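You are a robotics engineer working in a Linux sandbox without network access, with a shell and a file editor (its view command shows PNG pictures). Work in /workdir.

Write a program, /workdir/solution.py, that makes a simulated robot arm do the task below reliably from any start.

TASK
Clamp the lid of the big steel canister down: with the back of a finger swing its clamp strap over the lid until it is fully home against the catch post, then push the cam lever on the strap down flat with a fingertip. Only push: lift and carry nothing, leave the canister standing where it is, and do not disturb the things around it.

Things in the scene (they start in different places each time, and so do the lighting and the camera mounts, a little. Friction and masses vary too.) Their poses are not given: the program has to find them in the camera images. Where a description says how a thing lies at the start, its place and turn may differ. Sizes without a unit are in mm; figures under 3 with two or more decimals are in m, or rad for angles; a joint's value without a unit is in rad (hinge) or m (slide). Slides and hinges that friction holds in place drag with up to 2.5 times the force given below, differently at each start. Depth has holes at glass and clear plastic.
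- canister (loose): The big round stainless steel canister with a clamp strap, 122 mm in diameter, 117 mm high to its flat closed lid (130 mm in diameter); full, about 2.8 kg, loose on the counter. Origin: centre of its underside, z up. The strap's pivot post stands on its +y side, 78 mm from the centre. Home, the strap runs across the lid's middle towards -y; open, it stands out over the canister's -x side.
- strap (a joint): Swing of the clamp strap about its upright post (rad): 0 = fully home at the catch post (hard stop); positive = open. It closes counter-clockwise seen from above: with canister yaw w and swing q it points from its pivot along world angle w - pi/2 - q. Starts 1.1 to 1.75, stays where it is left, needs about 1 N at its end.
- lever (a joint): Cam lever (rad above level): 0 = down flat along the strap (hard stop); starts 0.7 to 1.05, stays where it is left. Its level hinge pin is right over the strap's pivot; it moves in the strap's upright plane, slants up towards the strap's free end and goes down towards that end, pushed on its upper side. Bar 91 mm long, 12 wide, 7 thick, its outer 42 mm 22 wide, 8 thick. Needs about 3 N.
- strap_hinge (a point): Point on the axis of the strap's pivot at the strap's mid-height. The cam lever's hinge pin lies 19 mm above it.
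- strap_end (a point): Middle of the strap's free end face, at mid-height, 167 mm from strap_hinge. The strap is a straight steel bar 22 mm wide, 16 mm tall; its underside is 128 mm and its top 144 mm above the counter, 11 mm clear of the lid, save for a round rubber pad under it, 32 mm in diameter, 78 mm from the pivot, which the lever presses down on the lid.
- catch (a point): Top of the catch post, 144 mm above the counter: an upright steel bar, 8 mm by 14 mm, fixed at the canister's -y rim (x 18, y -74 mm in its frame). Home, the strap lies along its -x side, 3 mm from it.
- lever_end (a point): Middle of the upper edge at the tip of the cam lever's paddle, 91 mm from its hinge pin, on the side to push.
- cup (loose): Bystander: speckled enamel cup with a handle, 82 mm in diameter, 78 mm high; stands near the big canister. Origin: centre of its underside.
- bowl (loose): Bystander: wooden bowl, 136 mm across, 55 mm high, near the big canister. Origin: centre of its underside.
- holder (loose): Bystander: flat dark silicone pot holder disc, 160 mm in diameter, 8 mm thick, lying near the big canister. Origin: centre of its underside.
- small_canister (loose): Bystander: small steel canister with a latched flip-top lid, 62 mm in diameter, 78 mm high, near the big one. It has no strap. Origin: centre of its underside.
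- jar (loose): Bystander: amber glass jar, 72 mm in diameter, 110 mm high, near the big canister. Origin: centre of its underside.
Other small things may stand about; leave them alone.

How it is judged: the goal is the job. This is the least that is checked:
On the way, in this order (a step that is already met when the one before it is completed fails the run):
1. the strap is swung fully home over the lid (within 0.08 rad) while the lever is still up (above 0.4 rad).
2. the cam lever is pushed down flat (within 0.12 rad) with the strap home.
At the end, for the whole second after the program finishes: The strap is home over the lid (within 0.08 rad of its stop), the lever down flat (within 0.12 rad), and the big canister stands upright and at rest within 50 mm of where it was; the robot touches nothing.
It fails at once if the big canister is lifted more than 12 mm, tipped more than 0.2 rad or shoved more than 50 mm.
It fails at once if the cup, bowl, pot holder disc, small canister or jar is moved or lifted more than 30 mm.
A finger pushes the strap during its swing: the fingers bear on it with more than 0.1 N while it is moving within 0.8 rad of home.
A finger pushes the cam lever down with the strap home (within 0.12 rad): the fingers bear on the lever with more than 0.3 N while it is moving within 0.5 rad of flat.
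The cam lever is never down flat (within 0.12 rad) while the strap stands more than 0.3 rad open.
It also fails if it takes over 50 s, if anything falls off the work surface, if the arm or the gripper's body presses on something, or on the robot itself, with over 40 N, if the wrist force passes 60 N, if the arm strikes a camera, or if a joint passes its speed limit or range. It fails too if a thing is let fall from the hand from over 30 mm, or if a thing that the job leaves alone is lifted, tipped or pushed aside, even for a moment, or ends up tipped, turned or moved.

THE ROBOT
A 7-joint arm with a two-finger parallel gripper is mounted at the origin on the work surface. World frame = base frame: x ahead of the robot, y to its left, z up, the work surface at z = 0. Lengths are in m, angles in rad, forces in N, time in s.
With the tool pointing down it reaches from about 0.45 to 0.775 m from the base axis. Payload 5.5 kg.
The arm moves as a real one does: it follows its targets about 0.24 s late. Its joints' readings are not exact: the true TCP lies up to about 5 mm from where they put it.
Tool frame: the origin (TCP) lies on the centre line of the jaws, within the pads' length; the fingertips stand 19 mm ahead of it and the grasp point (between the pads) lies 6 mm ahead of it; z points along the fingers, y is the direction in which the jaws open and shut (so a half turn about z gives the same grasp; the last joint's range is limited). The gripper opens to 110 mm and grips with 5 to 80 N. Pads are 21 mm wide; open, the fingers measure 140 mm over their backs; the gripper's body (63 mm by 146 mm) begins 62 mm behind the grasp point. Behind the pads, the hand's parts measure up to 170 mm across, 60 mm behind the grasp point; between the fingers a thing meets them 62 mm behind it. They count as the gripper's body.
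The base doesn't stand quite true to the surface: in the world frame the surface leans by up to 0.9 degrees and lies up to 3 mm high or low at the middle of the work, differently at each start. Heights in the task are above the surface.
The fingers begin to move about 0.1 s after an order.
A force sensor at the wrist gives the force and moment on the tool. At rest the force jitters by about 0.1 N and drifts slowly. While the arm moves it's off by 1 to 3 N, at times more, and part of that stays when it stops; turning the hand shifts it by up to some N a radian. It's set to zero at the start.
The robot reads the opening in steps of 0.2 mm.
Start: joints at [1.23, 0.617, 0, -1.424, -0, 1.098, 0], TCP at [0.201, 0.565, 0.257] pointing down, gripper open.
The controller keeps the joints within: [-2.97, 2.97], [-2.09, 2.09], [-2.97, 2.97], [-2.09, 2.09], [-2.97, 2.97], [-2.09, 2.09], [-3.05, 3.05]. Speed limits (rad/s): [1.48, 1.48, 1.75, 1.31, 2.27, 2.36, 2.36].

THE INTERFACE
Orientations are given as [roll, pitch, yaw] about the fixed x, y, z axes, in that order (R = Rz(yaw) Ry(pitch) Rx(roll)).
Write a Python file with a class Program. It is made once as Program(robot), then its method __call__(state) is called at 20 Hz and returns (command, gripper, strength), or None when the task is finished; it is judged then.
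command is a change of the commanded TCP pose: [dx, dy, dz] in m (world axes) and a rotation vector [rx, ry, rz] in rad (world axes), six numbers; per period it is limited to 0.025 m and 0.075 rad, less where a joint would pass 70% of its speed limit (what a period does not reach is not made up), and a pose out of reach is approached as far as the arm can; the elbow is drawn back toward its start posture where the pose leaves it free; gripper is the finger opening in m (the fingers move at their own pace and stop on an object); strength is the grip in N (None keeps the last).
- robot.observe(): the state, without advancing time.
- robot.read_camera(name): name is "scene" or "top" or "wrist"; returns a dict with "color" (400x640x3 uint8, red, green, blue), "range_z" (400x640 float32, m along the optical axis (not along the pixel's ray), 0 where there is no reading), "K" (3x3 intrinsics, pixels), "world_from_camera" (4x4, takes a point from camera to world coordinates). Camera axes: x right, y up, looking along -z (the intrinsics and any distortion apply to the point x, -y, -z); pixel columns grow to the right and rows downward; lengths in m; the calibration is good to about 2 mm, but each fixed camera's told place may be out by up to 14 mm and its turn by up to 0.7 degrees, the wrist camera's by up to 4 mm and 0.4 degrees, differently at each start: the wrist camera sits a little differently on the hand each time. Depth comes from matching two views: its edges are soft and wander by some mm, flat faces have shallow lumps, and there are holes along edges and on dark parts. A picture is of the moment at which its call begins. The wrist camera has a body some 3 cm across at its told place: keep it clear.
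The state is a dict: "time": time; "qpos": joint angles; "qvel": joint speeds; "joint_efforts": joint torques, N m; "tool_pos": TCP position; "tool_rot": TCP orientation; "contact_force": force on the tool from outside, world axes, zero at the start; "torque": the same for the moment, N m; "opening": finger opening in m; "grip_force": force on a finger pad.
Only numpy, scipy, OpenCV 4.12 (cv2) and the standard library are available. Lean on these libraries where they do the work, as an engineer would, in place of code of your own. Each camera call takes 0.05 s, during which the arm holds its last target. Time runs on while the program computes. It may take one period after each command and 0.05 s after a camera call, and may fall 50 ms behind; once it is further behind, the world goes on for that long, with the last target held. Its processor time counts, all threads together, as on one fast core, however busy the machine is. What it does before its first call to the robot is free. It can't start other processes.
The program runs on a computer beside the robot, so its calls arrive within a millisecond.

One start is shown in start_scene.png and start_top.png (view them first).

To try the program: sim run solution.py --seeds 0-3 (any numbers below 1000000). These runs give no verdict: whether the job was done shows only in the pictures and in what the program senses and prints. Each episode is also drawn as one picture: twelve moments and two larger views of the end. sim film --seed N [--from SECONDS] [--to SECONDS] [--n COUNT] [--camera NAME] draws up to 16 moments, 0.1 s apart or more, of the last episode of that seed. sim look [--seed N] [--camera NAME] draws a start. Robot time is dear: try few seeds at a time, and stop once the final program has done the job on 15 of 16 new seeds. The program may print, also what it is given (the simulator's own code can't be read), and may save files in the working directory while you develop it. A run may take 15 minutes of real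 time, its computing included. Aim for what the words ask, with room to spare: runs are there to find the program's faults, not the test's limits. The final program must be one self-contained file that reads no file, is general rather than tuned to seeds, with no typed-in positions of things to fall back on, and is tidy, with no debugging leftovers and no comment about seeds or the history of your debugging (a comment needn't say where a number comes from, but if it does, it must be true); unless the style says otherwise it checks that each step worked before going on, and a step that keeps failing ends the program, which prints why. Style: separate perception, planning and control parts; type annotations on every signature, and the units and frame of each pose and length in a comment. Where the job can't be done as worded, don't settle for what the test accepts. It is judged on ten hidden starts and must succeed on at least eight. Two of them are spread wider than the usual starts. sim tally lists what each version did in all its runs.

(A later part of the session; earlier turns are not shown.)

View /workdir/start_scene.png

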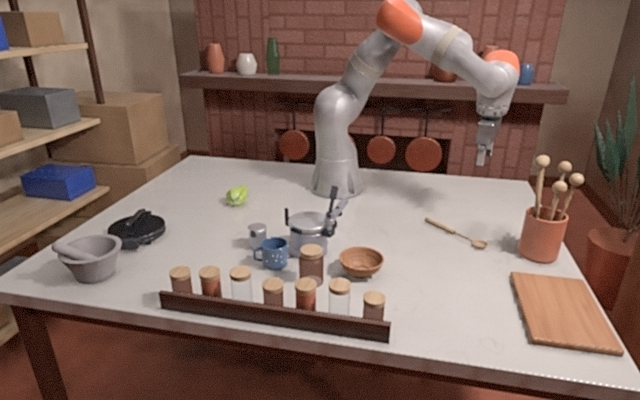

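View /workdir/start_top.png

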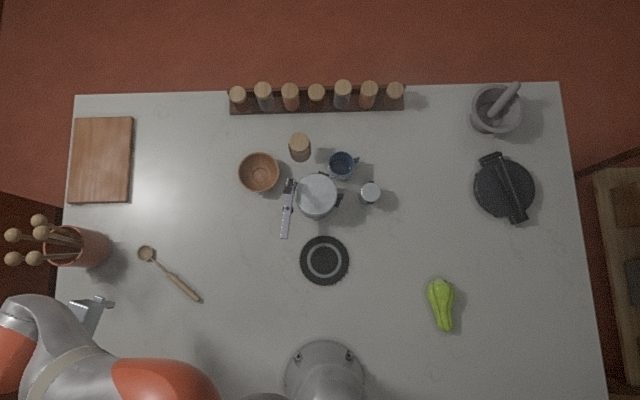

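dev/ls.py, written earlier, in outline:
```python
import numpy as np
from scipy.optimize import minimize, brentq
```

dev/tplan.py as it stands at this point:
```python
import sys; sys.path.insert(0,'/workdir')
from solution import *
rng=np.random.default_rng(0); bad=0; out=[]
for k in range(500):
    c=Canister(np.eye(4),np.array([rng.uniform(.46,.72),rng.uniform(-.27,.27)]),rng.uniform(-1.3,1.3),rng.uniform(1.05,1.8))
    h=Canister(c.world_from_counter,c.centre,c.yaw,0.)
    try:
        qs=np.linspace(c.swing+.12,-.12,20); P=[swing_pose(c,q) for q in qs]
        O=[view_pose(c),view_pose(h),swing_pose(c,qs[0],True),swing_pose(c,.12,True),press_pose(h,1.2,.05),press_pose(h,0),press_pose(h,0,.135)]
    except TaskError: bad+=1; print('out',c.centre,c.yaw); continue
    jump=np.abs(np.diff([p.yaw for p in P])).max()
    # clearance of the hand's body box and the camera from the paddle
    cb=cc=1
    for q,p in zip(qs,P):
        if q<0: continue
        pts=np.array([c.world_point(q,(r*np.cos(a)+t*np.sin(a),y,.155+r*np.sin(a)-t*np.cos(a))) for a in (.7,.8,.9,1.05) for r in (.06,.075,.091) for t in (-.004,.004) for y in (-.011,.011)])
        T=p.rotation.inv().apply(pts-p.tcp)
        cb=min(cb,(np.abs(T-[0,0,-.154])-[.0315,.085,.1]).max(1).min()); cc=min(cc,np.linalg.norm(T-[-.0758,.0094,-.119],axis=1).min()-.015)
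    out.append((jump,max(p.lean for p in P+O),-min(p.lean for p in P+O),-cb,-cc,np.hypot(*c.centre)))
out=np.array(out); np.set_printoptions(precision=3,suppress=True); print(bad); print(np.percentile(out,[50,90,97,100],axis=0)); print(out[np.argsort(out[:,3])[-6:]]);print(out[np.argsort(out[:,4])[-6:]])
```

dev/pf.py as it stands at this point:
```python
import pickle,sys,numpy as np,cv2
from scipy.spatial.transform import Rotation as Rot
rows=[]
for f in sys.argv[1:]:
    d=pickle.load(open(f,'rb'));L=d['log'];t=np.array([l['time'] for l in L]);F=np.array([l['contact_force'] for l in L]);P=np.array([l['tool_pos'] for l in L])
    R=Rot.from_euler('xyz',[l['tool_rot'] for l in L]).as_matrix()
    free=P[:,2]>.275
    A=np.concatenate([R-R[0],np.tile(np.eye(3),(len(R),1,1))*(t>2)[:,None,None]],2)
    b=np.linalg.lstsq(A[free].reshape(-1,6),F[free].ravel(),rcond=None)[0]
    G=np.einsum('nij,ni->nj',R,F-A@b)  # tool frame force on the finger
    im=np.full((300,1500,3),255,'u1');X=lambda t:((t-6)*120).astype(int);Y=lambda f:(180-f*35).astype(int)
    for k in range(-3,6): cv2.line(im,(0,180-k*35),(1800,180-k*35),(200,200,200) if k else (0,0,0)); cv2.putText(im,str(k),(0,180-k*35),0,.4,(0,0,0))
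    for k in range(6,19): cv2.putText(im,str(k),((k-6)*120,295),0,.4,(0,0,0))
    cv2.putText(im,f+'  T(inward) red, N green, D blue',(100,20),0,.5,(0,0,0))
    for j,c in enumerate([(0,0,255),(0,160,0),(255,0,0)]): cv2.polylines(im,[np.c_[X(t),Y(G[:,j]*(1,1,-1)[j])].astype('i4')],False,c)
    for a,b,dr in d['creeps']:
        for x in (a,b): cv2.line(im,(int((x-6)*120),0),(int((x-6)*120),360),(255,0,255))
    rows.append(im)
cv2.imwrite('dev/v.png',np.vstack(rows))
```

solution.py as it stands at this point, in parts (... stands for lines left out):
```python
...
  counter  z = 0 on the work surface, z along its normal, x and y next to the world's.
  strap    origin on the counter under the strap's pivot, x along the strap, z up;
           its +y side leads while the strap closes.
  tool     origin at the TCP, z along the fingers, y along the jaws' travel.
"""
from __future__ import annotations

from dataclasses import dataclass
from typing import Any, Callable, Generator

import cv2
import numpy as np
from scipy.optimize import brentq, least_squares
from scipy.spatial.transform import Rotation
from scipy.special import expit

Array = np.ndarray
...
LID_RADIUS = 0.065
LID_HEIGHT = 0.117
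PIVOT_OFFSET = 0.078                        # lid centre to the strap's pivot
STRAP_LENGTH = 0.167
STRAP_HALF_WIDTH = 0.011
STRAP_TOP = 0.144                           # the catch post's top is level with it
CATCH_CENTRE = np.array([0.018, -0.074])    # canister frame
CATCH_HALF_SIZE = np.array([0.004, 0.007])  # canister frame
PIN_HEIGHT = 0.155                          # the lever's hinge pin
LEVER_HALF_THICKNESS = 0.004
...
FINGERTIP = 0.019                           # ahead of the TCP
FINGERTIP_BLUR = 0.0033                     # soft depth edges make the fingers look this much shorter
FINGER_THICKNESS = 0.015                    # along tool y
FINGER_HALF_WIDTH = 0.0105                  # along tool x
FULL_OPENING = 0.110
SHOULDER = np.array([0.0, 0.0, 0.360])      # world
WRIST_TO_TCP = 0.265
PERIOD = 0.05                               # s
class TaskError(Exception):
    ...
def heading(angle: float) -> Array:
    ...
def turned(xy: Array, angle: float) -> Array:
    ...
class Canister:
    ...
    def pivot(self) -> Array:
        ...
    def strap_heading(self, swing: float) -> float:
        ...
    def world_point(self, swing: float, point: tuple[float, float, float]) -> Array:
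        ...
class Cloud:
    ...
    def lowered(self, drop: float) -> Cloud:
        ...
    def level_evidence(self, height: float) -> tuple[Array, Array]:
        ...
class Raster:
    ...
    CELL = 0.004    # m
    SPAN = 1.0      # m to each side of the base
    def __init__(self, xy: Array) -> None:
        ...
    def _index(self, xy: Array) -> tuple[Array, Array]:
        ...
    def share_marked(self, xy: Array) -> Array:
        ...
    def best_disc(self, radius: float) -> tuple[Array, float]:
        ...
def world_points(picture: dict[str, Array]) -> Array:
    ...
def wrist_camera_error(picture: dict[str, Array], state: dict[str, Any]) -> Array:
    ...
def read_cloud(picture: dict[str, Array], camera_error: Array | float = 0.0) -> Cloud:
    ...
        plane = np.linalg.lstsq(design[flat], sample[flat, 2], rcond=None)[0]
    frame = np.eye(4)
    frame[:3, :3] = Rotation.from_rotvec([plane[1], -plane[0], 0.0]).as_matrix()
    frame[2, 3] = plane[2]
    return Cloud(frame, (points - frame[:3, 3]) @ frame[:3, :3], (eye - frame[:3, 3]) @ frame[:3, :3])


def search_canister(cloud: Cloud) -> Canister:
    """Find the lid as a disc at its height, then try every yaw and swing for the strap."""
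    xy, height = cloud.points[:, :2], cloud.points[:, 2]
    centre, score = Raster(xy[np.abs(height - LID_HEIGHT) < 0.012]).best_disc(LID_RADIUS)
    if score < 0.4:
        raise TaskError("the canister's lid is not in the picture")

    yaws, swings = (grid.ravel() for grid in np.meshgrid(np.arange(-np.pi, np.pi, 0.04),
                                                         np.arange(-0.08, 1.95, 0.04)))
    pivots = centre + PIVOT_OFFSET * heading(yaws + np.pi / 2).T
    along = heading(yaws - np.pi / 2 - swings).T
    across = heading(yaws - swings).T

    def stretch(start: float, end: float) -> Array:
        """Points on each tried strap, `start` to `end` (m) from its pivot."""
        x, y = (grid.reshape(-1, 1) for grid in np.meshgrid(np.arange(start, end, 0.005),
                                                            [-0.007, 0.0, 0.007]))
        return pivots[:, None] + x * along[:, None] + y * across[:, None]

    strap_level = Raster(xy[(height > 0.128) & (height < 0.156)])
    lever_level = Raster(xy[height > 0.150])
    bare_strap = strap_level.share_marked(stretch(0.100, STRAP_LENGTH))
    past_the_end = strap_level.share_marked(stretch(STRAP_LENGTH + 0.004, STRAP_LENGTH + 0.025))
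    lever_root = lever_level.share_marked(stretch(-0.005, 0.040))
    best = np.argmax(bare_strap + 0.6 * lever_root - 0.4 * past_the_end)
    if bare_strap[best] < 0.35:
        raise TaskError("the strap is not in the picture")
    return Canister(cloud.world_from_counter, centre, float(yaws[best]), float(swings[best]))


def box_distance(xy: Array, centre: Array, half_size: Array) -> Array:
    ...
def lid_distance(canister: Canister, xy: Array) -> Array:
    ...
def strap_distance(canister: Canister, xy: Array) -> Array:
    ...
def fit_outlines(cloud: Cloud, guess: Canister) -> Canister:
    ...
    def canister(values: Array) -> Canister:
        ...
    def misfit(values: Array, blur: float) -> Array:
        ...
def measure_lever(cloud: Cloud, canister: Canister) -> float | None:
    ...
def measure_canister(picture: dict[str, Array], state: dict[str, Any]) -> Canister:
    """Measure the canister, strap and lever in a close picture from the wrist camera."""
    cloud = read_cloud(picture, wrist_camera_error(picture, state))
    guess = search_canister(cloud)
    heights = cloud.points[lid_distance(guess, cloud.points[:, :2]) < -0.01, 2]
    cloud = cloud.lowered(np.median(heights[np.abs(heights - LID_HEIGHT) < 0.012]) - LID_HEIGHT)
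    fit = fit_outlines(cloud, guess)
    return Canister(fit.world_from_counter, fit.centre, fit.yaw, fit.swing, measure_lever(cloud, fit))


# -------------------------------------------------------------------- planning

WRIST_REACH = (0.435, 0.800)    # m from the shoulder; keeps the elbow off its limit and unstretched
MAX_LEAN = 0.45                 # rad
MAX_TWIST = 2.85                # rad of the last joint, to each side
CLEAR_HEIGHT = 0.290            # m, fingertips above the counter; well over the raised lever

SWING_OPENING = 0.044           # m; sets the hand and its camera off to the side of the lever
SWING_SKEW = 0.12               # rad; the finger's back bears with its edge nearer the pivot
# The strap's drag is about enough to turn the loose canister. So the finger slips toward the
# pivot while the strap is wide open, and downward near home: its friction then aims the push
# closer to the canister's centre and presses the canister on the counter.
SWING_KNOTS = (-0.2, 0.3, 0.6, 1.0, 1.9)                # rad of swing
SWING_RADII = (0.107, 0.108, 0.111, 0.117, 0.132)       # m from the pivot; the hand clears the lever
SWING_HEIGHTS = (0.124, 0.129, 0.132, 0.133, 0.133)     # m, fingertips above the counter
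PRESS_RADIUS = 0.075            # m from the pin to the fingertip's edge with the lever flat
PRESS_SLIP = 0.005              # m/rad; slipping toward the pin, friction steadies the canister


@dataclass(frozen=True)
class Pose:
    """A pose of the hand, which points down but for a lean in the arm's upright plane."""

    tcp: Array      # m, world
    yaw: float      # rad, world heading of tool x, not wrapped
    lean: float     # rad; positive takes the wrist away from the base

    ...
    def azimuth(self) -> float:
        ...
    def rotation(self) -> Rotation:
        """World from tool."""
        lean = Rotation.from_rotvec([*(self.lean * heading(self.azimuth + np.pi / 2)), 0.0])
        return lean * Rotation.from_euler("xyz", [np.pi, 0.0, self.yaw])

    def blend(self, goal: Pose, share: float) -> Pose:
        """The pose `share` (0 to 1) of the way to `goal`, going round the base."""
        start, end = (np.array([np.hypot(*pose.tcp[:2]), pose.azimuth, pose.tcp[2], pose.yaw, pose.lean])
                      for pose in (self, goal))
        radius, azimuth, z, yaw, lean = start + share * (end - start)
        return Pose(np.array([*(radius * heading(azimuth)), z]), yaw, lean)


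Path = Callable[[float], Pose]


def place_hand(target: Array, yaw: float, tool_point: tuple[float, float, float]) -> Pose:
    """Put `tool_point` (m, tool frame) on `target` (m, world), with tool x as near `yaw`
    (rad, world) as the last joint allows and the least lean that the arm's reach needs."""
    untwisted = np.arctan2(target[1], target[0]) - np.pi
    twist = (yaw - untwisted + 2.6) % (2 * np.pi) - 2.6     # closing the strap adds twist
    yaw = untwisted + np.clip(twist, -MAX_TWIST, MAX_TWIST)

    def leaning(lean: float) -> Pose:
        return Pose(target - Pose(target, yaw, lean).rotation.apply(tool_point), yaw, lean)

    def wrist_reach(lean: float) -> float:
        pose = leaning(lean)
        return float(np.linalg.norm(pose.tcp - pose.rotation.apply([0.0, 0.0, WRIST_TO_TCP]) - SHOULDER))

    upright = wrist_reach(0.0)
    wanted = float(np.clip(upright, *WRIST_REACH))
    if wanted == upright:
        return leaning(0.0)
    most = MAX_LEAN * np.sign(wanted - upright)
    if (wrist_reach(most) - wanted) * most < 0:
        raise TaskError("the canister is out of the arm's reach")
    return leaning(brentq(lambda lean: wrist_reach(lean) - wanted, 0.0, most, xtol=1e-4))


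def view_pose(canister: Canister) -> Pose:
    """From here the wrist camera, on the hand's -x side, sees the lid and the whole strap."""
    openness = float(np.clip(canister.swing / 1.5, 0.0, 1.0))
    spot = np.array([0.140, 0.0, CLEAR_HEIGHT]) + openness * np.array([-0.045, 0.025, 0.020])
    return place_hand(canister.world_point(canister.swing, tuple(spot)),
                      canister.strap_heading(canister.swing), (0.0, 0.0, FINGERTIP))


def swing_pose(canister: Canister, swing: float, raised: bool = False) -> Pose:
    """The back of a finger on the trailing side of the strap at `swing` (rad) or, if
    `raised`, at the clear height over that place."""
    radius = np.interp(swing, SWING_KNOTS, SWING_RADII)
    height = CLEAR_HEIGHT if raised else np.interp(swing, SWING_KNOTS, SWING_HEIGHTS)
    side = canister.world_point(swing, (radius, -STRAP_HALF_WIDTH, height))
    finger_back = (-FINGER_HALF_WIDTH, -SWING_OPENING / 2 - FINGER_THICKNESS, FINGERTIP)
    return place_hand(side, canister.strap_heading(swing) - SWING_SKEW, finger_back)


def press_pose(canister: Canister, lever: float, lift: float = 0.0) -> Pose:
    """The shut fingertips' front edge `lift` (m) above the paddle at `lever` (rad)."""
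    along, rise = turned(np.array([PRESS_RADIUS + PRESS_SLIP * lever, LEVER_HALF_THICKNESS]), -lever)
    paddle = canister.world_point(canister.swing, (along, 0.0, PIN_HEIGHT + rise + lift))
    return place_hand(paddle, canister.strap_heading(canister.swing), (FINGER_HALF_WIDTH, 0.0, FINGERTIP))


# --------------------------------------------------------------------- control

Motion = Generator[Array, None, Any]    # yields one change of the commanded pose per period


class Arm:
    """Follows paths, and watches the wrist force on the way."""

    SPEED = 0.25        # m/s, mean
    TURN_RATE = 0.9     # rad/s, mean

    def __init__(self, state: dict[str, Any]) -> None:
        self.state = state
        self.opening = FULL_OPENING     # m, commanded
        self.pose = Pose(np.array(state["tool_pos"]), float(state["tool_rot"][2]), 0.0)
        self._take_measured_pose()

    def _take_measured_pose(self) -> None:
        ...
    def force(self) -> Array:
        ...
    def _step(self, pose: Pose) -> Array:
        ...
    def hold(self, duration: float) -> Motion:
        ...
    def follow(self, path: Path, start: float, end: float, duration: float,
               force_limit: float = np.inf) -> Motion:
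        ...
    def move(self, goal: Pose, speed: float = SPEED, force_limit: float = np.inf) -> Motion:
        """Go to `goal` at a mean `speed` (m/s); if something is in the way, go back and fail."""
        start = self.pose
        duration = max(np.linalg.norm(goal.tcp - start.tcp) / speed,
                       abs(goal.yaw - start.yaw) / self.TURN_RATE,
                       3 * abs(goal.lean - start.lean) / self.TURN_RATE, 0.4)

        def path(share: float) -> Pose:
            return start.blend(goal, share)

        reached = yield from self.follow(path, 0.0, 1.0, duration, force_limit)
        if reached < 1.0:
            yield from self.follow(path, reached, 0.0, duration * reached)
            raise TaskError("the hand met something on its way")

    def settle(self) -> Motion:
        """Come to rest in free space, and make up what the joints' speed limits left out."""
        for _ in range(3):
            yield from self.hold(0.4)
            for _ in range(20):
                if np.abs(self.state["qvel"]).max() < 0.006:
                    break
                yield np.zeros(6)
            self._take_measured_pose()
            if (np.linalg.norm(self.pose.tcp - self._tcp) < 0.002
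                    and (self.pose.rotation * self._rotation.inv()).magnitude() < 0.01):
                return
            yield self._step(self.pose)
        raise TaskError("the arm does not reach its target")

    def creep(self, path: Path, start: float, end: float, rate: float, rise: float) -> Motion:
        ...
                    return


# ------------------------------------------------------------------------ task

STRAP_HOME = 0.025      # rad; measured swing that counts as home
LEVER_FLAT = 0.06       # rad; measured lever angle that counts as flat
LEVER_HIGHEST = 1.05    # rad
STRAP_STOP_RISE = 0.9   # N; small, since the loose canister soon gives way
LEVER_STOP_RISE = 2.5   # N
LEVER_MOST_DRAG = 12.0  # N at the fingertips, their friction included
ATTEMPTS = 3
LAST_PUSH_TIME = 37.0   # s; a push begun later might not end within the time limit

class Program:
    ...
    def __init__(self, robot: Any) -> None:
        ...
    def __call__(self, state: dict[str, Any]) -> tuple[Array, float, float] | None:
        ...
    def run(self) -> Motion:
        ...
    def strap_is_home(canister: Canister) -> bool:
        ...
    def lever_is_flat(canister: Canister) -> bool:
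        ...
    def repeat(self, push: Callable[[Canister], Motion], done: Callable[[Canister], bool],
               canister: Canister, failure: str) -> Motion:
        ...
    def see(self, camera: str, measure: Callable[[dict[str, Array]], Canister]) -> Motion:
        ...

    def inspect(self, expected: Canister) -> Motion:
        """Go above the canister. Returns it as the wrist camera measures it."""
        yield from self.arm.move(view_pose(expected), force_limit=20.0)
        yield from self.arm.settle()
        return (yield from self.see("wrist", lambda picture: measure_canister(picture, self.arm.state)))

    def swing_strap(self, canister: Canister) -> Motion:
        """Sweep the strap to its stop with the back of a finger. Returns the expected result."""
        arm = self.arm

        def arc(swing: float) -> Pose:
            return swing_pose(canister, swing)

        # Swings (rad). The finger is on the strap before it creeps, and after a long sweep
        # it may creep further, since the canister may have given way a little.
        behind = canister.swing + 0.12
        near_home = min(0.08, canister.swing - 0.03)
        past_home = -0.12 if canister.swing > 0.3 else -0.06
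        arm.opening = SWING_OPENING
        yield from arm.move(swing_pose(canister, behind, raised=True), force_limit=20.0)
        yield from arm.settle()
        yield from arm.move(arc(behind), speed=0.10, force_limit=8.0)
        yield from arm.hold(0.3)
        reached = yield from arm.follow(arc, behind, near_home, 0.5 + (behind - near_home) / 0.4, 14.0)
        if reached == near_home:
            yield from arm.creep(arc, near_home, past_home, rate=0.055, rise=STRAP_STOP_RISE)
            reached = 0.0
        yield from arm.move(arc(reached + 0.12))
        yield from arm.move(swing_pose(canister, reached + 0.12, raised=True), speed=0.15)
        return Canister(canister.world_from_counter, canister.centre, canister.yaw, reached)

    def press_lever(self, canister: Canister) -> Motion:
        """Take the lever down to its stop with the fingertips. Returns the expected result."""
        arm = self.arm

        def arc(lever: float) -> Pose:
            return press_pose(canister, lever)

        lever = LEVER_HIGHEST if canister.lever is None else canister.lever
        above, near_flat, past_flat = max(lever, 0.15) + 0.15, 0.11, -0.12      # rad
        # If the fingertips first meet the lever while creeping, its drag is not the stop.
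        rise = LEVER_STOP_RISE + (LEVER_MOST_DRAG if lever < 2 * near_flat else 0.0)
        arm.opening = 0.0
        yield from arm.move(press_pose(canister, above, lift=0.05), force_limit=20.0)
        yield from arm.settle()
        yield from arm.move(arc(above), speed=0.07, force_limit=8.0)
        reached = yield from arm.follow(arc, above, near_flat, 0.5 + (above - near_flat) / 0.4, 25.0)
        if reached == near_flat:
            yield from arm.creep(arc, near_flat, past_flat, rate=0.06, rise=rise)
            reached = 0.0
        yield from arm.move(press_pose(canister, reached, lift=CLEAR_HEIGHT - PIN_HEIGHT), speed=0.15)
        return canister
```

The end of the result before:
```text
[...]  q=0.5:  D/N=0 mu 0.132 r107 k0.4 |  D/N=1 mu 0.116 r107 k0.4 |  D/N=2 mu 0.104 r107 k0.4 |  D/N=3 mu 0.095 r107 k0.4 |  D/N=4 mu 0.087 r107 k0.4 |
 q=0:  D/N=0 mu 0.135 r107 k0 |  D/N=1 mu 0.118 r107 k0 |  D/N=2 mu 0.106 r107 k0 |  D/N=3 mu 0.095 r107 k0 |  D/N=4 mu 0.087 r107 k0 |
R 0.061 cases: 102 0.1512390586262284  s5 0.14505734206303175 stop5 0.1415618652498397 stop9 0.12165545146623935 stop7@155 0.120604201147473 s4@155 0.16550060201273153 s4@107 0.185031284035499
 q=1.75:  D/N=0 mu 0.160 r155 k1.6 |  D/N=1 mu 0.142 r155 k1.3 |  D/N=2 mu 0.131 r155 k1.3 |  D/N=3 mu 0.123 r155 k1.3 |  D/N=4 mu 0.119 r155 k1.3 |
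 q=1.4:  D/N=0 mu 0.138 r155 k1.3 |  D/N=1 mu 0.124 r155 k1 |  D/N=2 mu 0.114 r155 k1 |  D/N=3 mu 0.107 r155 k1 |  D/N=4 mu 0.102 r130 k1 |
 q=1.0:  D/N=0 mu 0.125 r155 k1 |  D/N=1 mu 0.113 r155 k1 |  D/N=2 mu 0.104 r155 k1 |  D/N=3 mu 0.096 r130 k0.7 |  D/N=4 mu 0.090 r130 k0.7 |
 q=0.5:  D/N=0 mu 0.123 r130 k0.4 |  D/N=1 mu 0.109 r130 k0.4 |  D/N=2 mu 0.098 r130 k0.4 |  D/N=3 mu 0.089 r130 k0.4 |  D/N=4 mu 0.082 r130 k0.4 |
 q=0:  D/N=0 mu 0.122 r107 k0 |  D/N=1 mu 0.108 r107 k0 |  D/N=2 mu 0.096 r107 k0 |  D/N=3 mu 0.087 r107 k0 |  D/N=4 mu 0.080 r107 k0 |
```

```bash
cd /workdir/dev; cat > ls2.py <<'E'
from ls import *
def f(q,r,b,psi,mu=1.0):
    psi=np.radians(psi);N=np.cos(b)-mu*np.sin(psi)*np.sin(b);k=mu*np.cos(psi)/N;dn=(np.sin(b)+mu*np.sin(psi)*np.cos(b))/N
    m,c=mu_needed(.3,q,r,k,dn,.045);return f'{m:.3f}({np.linalg.norm(c)*1000:2.0f})'
for q,r in ((1.75,.155),(1.4,.15),(1.0,.145),(1.0,.135),(.5,.135),(.5,.12),(0,.13),(0,.115)):
    print('q',q,'r',r,' psi= 0 20 35 50 65 80 95')
    for b in (.2,.35,.5,.6,.7): print('  b',b,*[f(q,r,b,p) for p in (0,20,35,50,65,80,95)])
E
python3 ls2.py
```

```text
q 1.75 r 0.155  psi= 0 20 35 50 65 80 95
  b 0.2 0.190(12) 0.178( 7) 0.176( 5) 0.180( 6) 0.192(10) 0.216(14) 0.251(17)
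  b 0.35 0.182(10) 0.168( 5) 0.163( 4) 0.164( 9) 0.175(15) 0.203(20) 0.249(23)
  b 0.5 0.174( 8) 0.156( 3) 0.147( 6) 0.144(14) 0.153(23) 0.188(31) 0.262(35)
  b 0.6 0.168( 7) 0.148( 2) 0.140( 9) 0.132(20) 0.133(33) 0.187(45) 0.351(50)
  b 0.7 0.160( 6) 0.145( 3) 0.157(13) 0.175(31) 0.172(55) inf(77) inf(84)
q 1.4 r 0.15  psi= 0 20 35 50 65 80 95
  b 0.2 0.152(13) 0.145( 8) 0.144( 5) 0.148( 4) 0.159( 8) 0.181(11) 0.213(14)
  b 0.35 0.147(11) 0.137( 6) 0.133( 3) 0.134( 6) 0.143(11) 0.166(16) 0.207(20)
  b 0.5 0.141(10) 0.130( 4) 0.125( 2) 0.119(10) 0.123(18) 0.147(25) 0.208(30)
  b 0.6 0.136( 8) 0.132( 2) 0.136( 5) 0.127(15) 0.107(27) 0.131(38) 0.235(43)
  b 0.7 0.133( 7) 0.149( 1) 0.180( 9) 0.200(24) 0.186(45) inf(65) inf(72)
q 1.0 r 0.145  psi= 0 20 35 50 65 80 95
  b 0.2 0.130(14) 0.125(10) 0.123( 6) 0.125( 4) 0.133( 5) 0.148( 9) 0.174(12)
  b 0.35 0.127(13) 0.122( 8) 0.118( 4) 0.115( 2) 0.120( 7) 0.135(12) 0.166(16)
  b 0.5 0.125(11) 0.127( 7) 0.124( 2) 0.113( 5) 0.104(12) 0.117(19) 0.157(23)
  b 0.6 0.125(10) 0.139( 6) 0.146( 2) 0.137( 9) 0.104(19) 0.100(28) 0.157(34)
  b 0.7 0.129(10) 0.163( 5) 0.193( 5) 0.205(16) 0.177(33) 0.074(50) inf(58)
q 1.0 r 0.135  psi= 0 20 35 50 65 80 95
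  b 0.2 0.130(15) 0.126(11) 0.122( 7) 0.122( 4) 0.130( 5) 0.145( 8) 0.172(11)
  b 0.35 0.129(14) 0.127(10) 0.121( 5) 0.114( 2) 0.117( 6) 0.132(11) 0.163(15)
  b 0.5 0.130(12) 0.138( 8) 0.136( 3) 0.121( 4) 0.103(11) 0.113(18) 0.153(23)
  b 0.6 0.133(12) 0.155( 8) 0.164( 3) 0.152( 8) 0.112(18) 0.096(27) 0.150(33)
  b 0.7 0.140(11) 0.184( 7) 0.215( 6) 0.223(16) 0.190(32) 0.080(49) inf(56)
q 0.5 r 0.135  psi= 0 20 35 50 65 80 95
  b 0.2 0.133(16) 0.128(13) 0.122(10) 0.118( 7) 0.117( 6) 0.123( 7) 0.137(10)
  b 0.35 0.132(15) 0.129(12) 0.124( 9) 0.115( 5) 0.110( 4) 0.113( 8) 0.129(11)
  b 0.5 0.132(14) 0.136(12) 0.133( 8) 0.121( 3) 0.104( 4) 0.099(11) 0.117(16)
  b 0.6 0.134(14) 0.147(12) 0.152( 8) 0.141( 2) 0.110( 7) 0.086(16) 0.106(23)
  b 0.7 0.139(14) 0.167(12) 0.189( 8) 0.193( 6) 0.157(16) 0.077(30) 0.093(39)
q 0.5 r 0.12  psi= 0 20 35 50 65 80 95
  b 0.2 0.141(18) 0.136(15) 0.127(12) 0.117( 9) 0.113( 6) 0.118( 7) 0.133( 9)
  b 0.35 0.142(17) 0.143(15) 0.134(11) 0.120( 7) 0.107( 4) 0.108( 6) 0.125(10)
  b 0.5 0.146(17) 0.157(14) 0.154(11) 0.136( 6) 0.108( 1) 0.094( 8) 0.113(14)
  b 0.6 0.152(16) 0.174(15) 0.180(11) 0.164( 6) 0.124( 5) 0.083(13) 0.100(20)
  b 0.7 0.160(16) 0.201(15) 0.224(13) 0.222(10) 0.176(14) 0.083(26) 0.083(35)
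q 0 r 0.13  psi= 0 20 35 50 65 80 95
  b 0.2 0.170(17) 0.162(15) 0.152(13) 0.140(11) 0.128(10) 0.121(10) 0.121(11)
  b 0.35 0.169(17) 0.164(15) 0.155(13) 0.141(11) 0.125( 9) 0.113(10) 0.113(12)
  b 0.5 0.169(17) 0.169(15) 0.162(13) 0.146(10) 0.124( 8) 0.103(10) 0.102(15)
  b 0.6 0.171(17) 0.176(16) 0.173(14) 0.158(10) 0.128( 7) 0.093(12) 0.089(19)
  b 0.7 0.174(17) 0.187(17) 0.194(15) 0.188( 9) 0.153( 5) 0.086(17) 0.069(29)
q 0 r 0.115  psi= 0 20 35 50 65 80 95
  b 0.2 0.170(20) 0.163(18) 0.152(16) 0.138(13) 0.124(11) 0.115(11) 0.116(12)
  b 0.35 0.170(20) 0.166(18) 0.156(16) 0.140(13) 0.122(10) 0.109(10) 0.108(12)
  b 0.5 0.171(19) 0.174(19) 0.167(17) 0.150(13) 0.123( 9) 0.099( 9) 0.097(13)
  b 0.6 0.174(20) 0.183(19) 0.182(18) 0.166(13) 0.132( 7) 0.091( 9) 0.085(16)
  b 0.7 0.178(20) 0.198(21) 0.209(20) 0.204(15) 0.164( 5) 0.086(11) 0.065(23)
```

```bash
cd /workdir; cp solution.py dev/v_upright.py; python3 - <<'E'
s=open('solution.py').read()
def rep(a,b):
    global s
    assert s.count(a)==1,a
    s=s.replace(a,b)
i=s.index("SWING_OPENING = "); j=s.index("PRESS_RADIUS = ")
s=s[:i]+'''# A level push on a stiff strap can slide the loose canister instead. So the finger's back leans
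# over the strap's top edge and slips slowly down and toward the pivot as it goes. Slope and
# friction then press the canister on the counter and aim the push near its centre.
SWING_KNOTS = (-0.2, 0.3, 0.8, 1.3, 1.9)                # rad of swing
SWING_ROLLS = (0.45, 0.45, 0.50, 0.55, 0.55)            # rad, the finger's lean over the strap
SWING_RADII = (0.142, 0.143, 0.1455, 0.1495, 0.156)     # m from the pivot to the contact
SWING_DEPTHS = (0.023, 0.0203, 0.0173, 0.013, 0.005)    # m from the fingertip to the contact
SWING_SKEW = 0.08               # rad; the finger's back bears with its edge nearer the pivot
'''+s[j:]
rep('''"""A pose of the hand, which points down but for a lean in the arm's upright plane."""''','''"""A pose of the hand, which points down but for a roll and a lean."""''')
rep("    lean: float     # rad; positive takes the wrist away from the base\n","    roll: float     # rad about tool x; positive takes the wrist to the left of that heading\n    lean: float     # rad in the arm's upright plane; positive takes the wrist away from the base\n")
rep("[np.pi, 0.0, self.yaw]","[np.pi - self.roll, 0.0, self.yaw]")
rep('''pose.tcp[2], pose.yaw, pose.lean])
                      for pose in (self, goal))
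        radius, azimuth, z, yaw, lean = start + share * (end - start)
        return Pose(np.array([*(radius * heading(azimuth)), z]), yaw, lean)''','''pose.tcp[2],
                                pose.yaw, pose.roll, pose.lean]) for pose in (self, goal))
        radius, azimuth, z, *angles = start + share * (end - start)
        return Pose(np.array([*(radius * heading(azimuth)), z]), *angles)''')
rep("tool_point: tuple[float, float, float]) -> Pose:","tool_point: tuple[float, float, float], roll: float = 0.0) -> Pose:")
rep("Pose(target - Pose(target, yaw, lean).rotation.apply(tool_point), yaw, lean)","Pose(target - Pose(target, yaw, roll, lean).rotation.apply(tool_point), yaw, roll, lean)")
rep('float(state["tool_rot"][2]), 0.0)','float(state["tool_rot"][2]), 0.0, 0.0)')
rep("3 * abs(goal.lean - start.lean) / self.TURN_RATE, 0.4)","np.hypot(goal.roll - start.roll, goal.lean - start.lean) / self.TILT_RATE, 0.4)")
rep("    TURN_RATE = 0.9     # rad/s, mean\n","    TURN_RATE = 0.9     # rad/s, mean\n    TILT_RATE = 0.45    # rad/s, mean\n")
i=s.index('    """The back of a finger on the trailing'); j=s.index("\n\ndef press_pose")
s=s[:i]+'''    """The back of a finger on the top trailing edge of the strap at `swing` (rad) or, if
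    `raised`, at the clear height over that place."""
    roll, radius, depth = (float(np.interp(swing, SWING_KNOTS, values))
                           for values in (SWING_ROLLS, SWING_RADII, SWING_DEPTHS))
    edge = canister.world_point(swing, (radius, -STRAP_HALF_WIDTH, CLEAR_HEIGHT if raised else STRAP_TOP))
    finger_back = (-FINGER_HALF_WIDTH, -FULL_OPENING / 2 - FINGER_THICKNESS, FINGERTIP - depth)
    return place_hand(edge, canister.strap_heading(swing) - SWING_SKEW, finger_back, roll)
'''+s[j:]
rep("arm.opening = SWING_OPENING","arm.opening = FULL_OPENING")
rep("/ 0.4, 14.0)","/ 0.4, 25.0)")
rep('''            for _ in range(20):
                if np.abs(self.state["qvel"]).max() < 0.006:
''','''            for _ in range(30):
                if (np.abs(self.state["qvel"]).max() < 0.006
                        and abs(self.state["opening"] - self.opening) < 0.002):
''')
rep("past_home = -0.12 if canister.swing > 0.3 else -0.06","past_home = -0.09 if canister.swing > 0.3 else -0.05")
rep("min(0.08, canister.swing - 0.03)","min(0.07, canister.swing - 0.03)")
rep("rate=0.055","rate=0.05")
rep("behind = canister.swing + 0.12","behind = canister.swing + 0.10")
open('solution.py','w').write(s)
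E
python3 dev/tplan.py; mv dev/r_* dev/old; (cat solution.py dev/tail.py; echo 'ATTEMPTS=1') > dev/logged.py; sim run dev/logged.py --seeds 102,5,9
sed -i 's/180-f\*35/240-f*17/; s/180-k\*35/240-k*17/g; s/range(-3,6)/range(-3,14)/; s/range(6,19)/range(6,21)/; s/(300,1500,3)/(300,1800,3)/' dev/pf.py; python3 dev/pf.py $(ls -tr dev/r_*.pkl)
```

View /workdir/dev/v.png

```text
out [0.4631581  0.11501656] 0.5635517694656933
out [0.46160598 0.11942952] 0.4591716044359069
out [ 0.47465085 -0.14199188] 0.11946214055969318
out [0.46097103 0.0091063 ] -0.33025778130257566
out [0.46919154 0.13120029] 0.754410432055509
out [ 0.48982605 -0.01043402] 0.5692721230122346
out [0.46128094 0.14134657] 0.3297106332468971
7
[[ 0.086  0.     0.    -0.049 -0.045  0.614]
 [ 0.103  0.191 -0.    -0.042 -0.032  0.709]
 [ 0.106  0.322  0.089 -0.035 -0.021  0.734]
 [ 0.107  0.439  0.21  -0.027 -0.012  0.764]]
[[ 0.098  0.422 -0.    -0.029 -0.014  0.507]
 [ 0.083  0.37  -0.    -0.029 -0.014  0.492]
 [ 0.082  0.375 -0.    -0.029 -0.013  0.492]
 [ 0.107  0.436 -0.    -0.027 -0.013  0.508]
 [ 0.085  0.395 -0.    -0.027 -0.013  0.488]
 [ 0.094  0.439 -0.    -0.027 -0.012  0.495]]
[[ 0.098  0.422 -0.    -0.029 -0.014  0.507]
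 [ 0.083  0.37  -0.    -0.029 -0.014  0.492]
 [ 0.107  0.436 -0.    -0.027 -0.013  0.508]
 [ 0.082  0.375 -0.    -0.029 -0.013  0.492]
 [ 0.085  0.395 -0.    -0.027 -0.013  0.488]
 [ 0.094  0.439 -0.    -0.027 -0.012  0.495]]
seed 102: ran (20.87 s, 0.17 s of it while the program computed)
  peaks (forces smoothed over 0.04 s; joint_speed as a share of its limit): {'wrist_N': 10.28, 'joint_speed': 0.33}
  printed:
      t=0.0 top c=[609.3 -23.7 130.4] w=-0.342 q=1.760 a=None
      t=4.3 wrist c=[601.5 -29.3 116.2] w=-0.359 q=1.684 a=0.761
      creep 14.12-14.67 at 0.043
      t=18.9 wrist c=[692.2 -63.7 116.7] w=1.018 q=1.684 a=0.789
    Stopped: the strap does not go home (pushes made: 1).
      tag 610_-22_-34 max|q| [1.23 0.8  0.37 1.98 0.76 1.58 1.35] lean 0.0
seed 5: ran (32.11 s, 0.31 s of it while the program computed)
  peaks (forces smoothed over 0.04 s; joint_speed as a share of its limit): {'wrist_N': 16.4, 'joint_speed': 0.34}
  printed:
      t=0.0 top c=[570.2  12.4 103.8] w=-0.142 q=1.520 a=None
      t=4.2 wrist c=[571.7  11.9 117.2] w=-0.308 q=1.382 a=0.816
      creep 13.25-15.80 at -0.057
      t=20.1 wrist c=[572.9  10.8 117.7] w=-0.240 q=0.008 a=0.858
      creep 25.98-28.48 at -0.039
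      t=30.6 wrist c=[573.3  10.6 116.3] w=-0.235 q=0.006 a=-0.003
    Clamped: strap from 1.38 to 0.006 rad, lever at -0.003 rad; the canister moved 0.002 m and turned 0.07 rad.
      tag 570_14_-14 max|q| [1.23 0.76 0.33 2.02 0.82 1.54 1.42] lean 0.05
seed 9: ran (32.27 s, 0.28 s of it while the program computed)
  peaks (forces smoothed over 0.04 s; joint_speed as a share of its limit): {'wrist_N': 12.28, 'joint_speed': 0.38}
  printed:
      t=0.0 top c=[662.8  -1.2 113.2] w=0.178 q=1.480 a=None
      t=4.5 wrist c=[646.9  -6.3 116.7] w=0.101 q=1.365 a=0.942
      creep 13.56-15.81 at -0.042
      t=20.1 wrist c=[647.7  -7.4 117.3] w=0.155 q=0.009 a=0.98
      creep 26.28-28.88 at -0.045
      t=30.8 wrist c=[647.9  -8.2 116.9] w=0.161 q=0.008 a=-0.005
    Clamped: strap from 1.36 to 0.008 rad, lever at -0.005 rad; the canister moved 0.002 m and turned 0.06 rad.
      tag 662_-2_18 max|q| [1.23 0.98 0.25 1.85 0.57 1.74 1.82] lean 0.0
seed 5 drawn, picture: /workdir/pics/film_34_5.png
seed 9 drawn, picture: /workdir/pics/film_34_9.png
seed 102 drawn, picture: /workdir/pics/film_34_102.png
3 run
```

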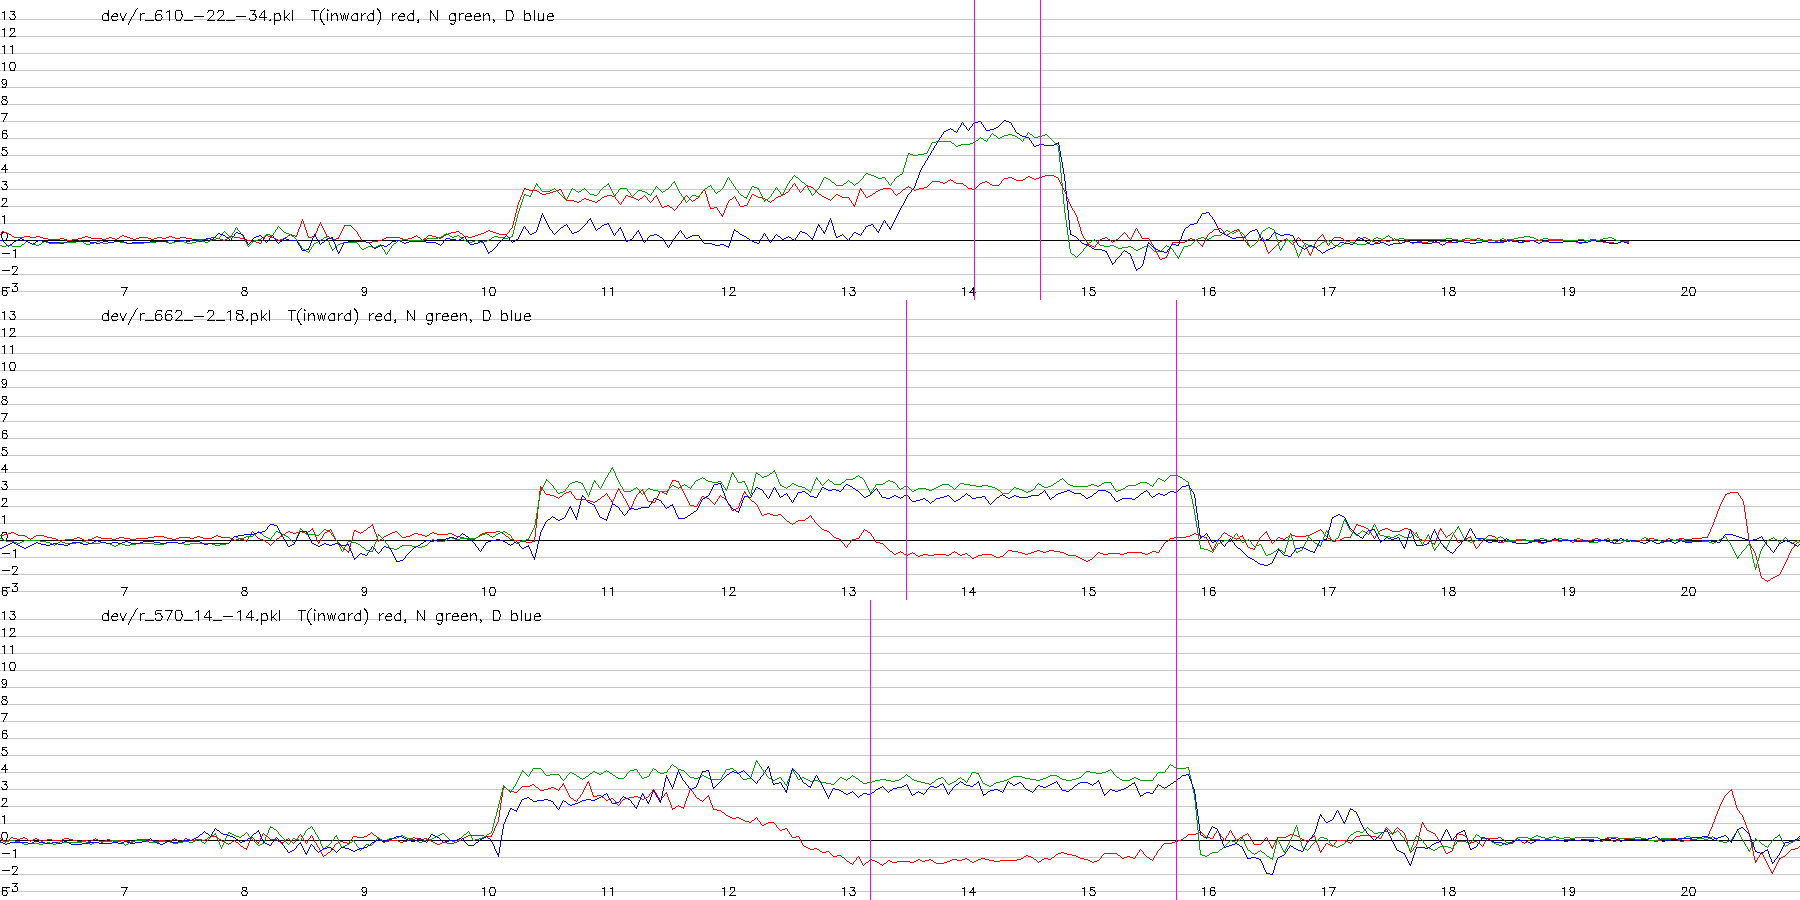

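```bash
cd /workdir; python3 - <<'E'
s=open('solution.py').read()
def rep(a,b):
    global s
    assert s.count(a)==1,a
    s=s.replace(a,b)
i=s.index("# A level push on"); j=s.index("SWING_SKEW = ")
s=s[:i]+s[j:]
rep('''Path = Callable[[float], Pose]

''','''Path = Callable[[float], Pose]


@dataclass(frozen=True)
class Stroke:
    """How the finger bears on the strap as the swing goes down.

    A level push on a stiff strap can slide the loose canister instead. So the finger's back
    leans over the strap's top edge and slips down and toward the pivot as it goes. Slope and
    friction then press the canister on the counter and aim the push near its centre.
    """

    swings: tuple[float, ...]   # rad, rising; the rest is interpolated between these
    rolls: tuple[float, ...]    # rad, the finger's lean over the strap
    radii: tuple[float, ...]    # m from the pivot to the contact
    depths: tuple[float, ...]   # m from the fingertip to the contact; the tip stays over the lid


CLOSING_STROKE = Stroke(swings=(-0.2, 0.4, 1.0, 1.55), rolls=(0.48, 0.48, 0.52, 0.55),
                        radii=(0.131, 0.133, 0.137, 0.143), depths=(0.023, 0.018, 0.012, 0.005))


def starting_stroke(swing: float) -> Stroke:
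    """A short stroke for a strap that stands wide open at `swing` (rad), where the canister
    gives way most easily. It slips fast, so that it bears down even if the canister creeps."""
    return Stroke(swings=(swing - 0.33, swing + 0.01), rolls=(0.55, 0.55),
                  radii=(0.145, 0.157), depths=(0.023, 0.005))

''')
i=s.index("def swing_pose("); j=s.index("\n\ndef press_pose")
s=s[:i]+'''def swing_pose(canister: Canister, stroke: Stroke, swing: float, raised: bool = False) -> Pose:
    """The back of a finger on the top trailing edge of the strap at `swing` (rad) or, if
    `raised`, upright at the clear height over that place."""
    roll, radius, depth = (float(np.interp(swing, stroke.swings, values))
                           for values in (stroke.rolls, stroke.radii, stroke.depths))
    height = STRAP_TOP
    if raised:
        roll, depth, height = 0.0, 0.0, CLEAR_HEIGHT
    edge = canister.world_point(swing, (radius, -STRAP_HALF_WIDTH, height))
    finger_back = (-FINGER_HALF_WIDTH, -FULL_OPENING / 2 - FINGER_THICKNESS, FINGERTIP - depth)
    return place_hand(edge, canister.strap_heading(swing) - SWING_SKEW, finger_back, roll)
'''+s[j:]

# lid finding as its own function
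rep('''def search_canister(cloud: Cloud) -> Canister:
    """Find the lid as a disc at its height, then try every yaw and swing for the strap."""
    xy, height = cloud.points[:, :2], cloud.points[:, 2]
    centre, score = Raster(xy[np.abs(height - LID_HEIGHT) < 0.012]).best_disc(LID_RADIUS)
    if score < 0.4:
        raise TaskError("the canister's lid is not in the picture")

''','''def search_lid(cloud: Cloud) -> Array:
    """xy of the lid's centre (m, counter frame), found as a disc at the lid's height."""
    level = np.abs(cloud.points[:, 2] - LID_HEIGHT) < 0.012
    centre, score = Raster(cloud.points[level, :2]).best_disc(LID_RADIUS)
    if score < 0.3:
        raise TaskError("the canister's lid is not in the picture")
    return centre


def search_canister(cloud: Cloud) -> Canister:
    """Find the lid, then try every yaw and swing for the strap."""
    xy, height = cloud.points[:, :2], cloud.points[:, 2]
    centre = search_lid(cloud)
''')
i=s.index("    def swing_strap("); j=s.index("    def press_lever(")
s=s[:i]+'''    def lid_from_afar(self) -> Array | None:
        """xy of the lid's centre (m, counter frame) in the scene camera; None if it is hidden."""
        try:
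            return search_lid(read_cloud(self.robot.read_camera("scene")))
        except TaskError:
            return None

    def swing_strap(self, canister: Canister) -> Motion:
        """Sweep the strap to its stop with the back of a finger. Returns the expected result."""
        arm = self.arm
        swing = canister.swing
        stroke = starting_stroke(swing) if swing > STRAP_WIDE_OPEN else CLOSING_STROKE
        arm.opening = FULL_OPENING
        yield from arm.move(swing_pose(canister, stroke, swing + STANDOFF, raised=True), force_limit=20.0)
        yield from arm.settle()
        yield from arm.move(swing_pose(canister, stroke, swing + STANDOFF), speed=0.11, force_limit=9.0)
        yield from arm.hold(0.2)

        going_well = True
        if stroke is not CLOSING_STROKE:
            swing, going_well = yield from self.start_strap(canister, stroke)
        if going_well:
            swing = yield from self.close_strap(canister, swing)
        yield from arm.move(swing_pose(canister, CLOSING_STROKE, swing + STANDOFF, raised=True), speed=0.15)
        return Canister(canister.world_from_counter, canister.centre, canister.yaw, swing)

    def start_strap(self, canister: Canister, stroke: Stroke) -> Motion:
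        """Make the starting stroke and back off. Returns the swing reached (rad), and whether
        the stroke went through with the canister standing fast."""
        before = self.lid_from_afar()
        end = stroke.swings[0]
        reached = yield from self.arm.follow(partial(swing_pose, canister, stroke),
                                             canister.swing + STANDOFF, end, 1.6, force_limit=25.0)
        yield from self.arm.hold(0.2)
        yield from self.arm.move(swing_pose(canister, CLOSING_STROKE, reached + STANDOFF))
        after = self.lid_from_afar()
        slid = before is not None and after is not None and np.linalg.norm(after - before) > SLIDE_SEEN
        return reached, reached == end and not slid

    def close_strap(self, canister: Canister, swing: float) -> Motion:
        """Sweep the strap from `swing` (rad), creep to its stop and back off. Returns the
        swing reached (rad)."""
        arc = partial(swing_pose, canister, CLOSING_STROKE)
        # Swings (rad). The finger is on the strap before it creeps, and after a long sweep
        # it may creep further, since the canister may have given way a little.
        near_home = min(0.06, swing - 0.03)
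        past_home = -0.09 if swing > 0.3 else -0.05
        duration = 0.7 + (swing - near_home) / 0.4
        reached = yield from self.arm.follow(arc, swing + STANDOFF, near_home, duration, force_limit=25.0)
        if reached == near_home:
            yield from self.arm.creep(arc, near_home, past_home, rate=0.05, rise=STRAP_STOP_RISE)
            reached = 0.0
        yield from self.arm.move(arc(reached + STANDOFF))
        return reached

'''+s[j:]
rep("from dataclasses import dataclass\n","from dataclasses import dataclass\nfrom functools import partial\n")
rep("LEVER_HIGHEST = ","""STRAP_WIDE_OPEN = 1.3   # rad; a strap further open gets a starting stroke
STANDOFF = 0.09         # rad of swing between finger and strap, coming and going
SLIDE_SEEN = 0.011      # m; a shift of the lid in the scene camera that calls for a close look
LEVER_HIGHEST = """)
open('solution.py','w').write(s)
E
cat >> dev/tail.py <<'E'
_lfa=_Base.lid_from_afar
def lfa(s):
    r=_lfa(s); print('  afar',round(s.arm.state['time'],1),r); return r
_Base.lid_from_afar=lfa
E
python3 - <<'E'
import sys,pickle,time,glob; sys.path.insert(0,'/workdir')
from solution import *
for f in sorted(glob.glob('/workdir/dev/c0_*.pkl')):
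    d=pickle.load(open(f,'rb')); t=time.time(); c=read_cloud(d['scene']); l=np.abs(c.points[:,2]-LID_HEIGHT)<.012
    print(Raster(c.points[l,:2]).best_disc(.065),time.time()-t,search_lid(read_cloud(d['top'])))
E
mv dev/r_* dev/old; (cat solution.py dev/tail.py; echo 'ATTEMPTS=1') > dev/logged.py; sim run dev/logged.py --seeds 102,9; python3 dev/pf.py $(ls -tr dev/r_*.pkl)
```

View /workdir/dev/v.png

```text
(array([0.606, 0.042]), 0.4402274191379547) 0.091278076171875 [0.606 0.03 ]
(array([0.674, 0.058]), 0.5283449292182922) 0.06983613967895508 [0.642 0.078]
(array([ 0.63 , -0.122]), 0.4069862365722656) 0.06760263442993164 [ 0.626 -0.118]
(array([ 0.63 , -0.034]), 0.4589689373970032) 0.06680941581726074 [ 0.61 -0.05]
seed 102: ran (16.13 s, 0.18 s of it while the program computed)
  peaks (forces smoothed over 0.04 s; joint_speed as a share of its limit): {'wrist_N': 5.32, 'joint_speed': 0.51}
  printed:
      t=0.0 top c=[609.3 -23.7 130.4] w=-0.342 q=1.760 a=None
      t=4.3 wrist c=[601.5 -29.3 116.2] w=-0.359 q=1.684 a=0.761
      afar 8.3 [ 0.594 -0.038]
      afar 10.6 [ 0.61  -0.038]
      t=14.2 wrist c=[608.2 -40.3 116.3] w=-0.104 q=1.685 a=0.794
    Stopped: the strap does not go home (pushes made: 1).
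      tag 610_-22_-34 max|q| [1.23 0.62 0.51 1.98 0.6  1.23 0.97] lean 0.0
seed 9: ran (34.02 s, 0.27 s of it while the program computed)
  peaks (forces smoothed over 0.04 s; joint_speed as a share of its limit): {'wrist_N': 15.09, 'joint_speed': 0.56}
  printed:
      t=0.0 top c=[662.8  -1.2 113.2] w=0.178 q=1.480 a=None
      t=4.5 wrist c=[646.9  -6.3 116.7] w=0.101 q=1.365 a=0.942
      afar 8.5 [ 0.642 -0.006]
      afar 10.8 [ 0.642 -0.002]
      creep 13.97-16.02 at -0.043
      t=21.8 wrist c=[647.6  -7.4 117.1] w=0.152 q=0.006 a=0.978
      creep 28.02-30.62 at -0.045
      t=32.6 wrist c=[647.9  -8.5 116.8] w=0.158 q=0.002 a=-0.006
    Clamped: strap from 1.36 to 0.002 rad, lever at -0.006 rad; the canister moved 0.002 m and turned 0.06 rad.
      tag 662_-2_18 max|q| [1.23 0.99 0.25 1.86 0.58 1.58 1.82] lean 0.0
seed 9 drawn, picture: /workdir/pics/film_36_9.png
seed 102 drawn, picture: /workdir/pics/film_36_102.png
2 run
Traceback (most recent call last):
  File "/workdir/dev/pf.py", line 16, in <module>
    for a,b,dr in d['creeps']:
                  ~^^^^^^^^^^
TypeError: 'NoneType' object is not iterable
```

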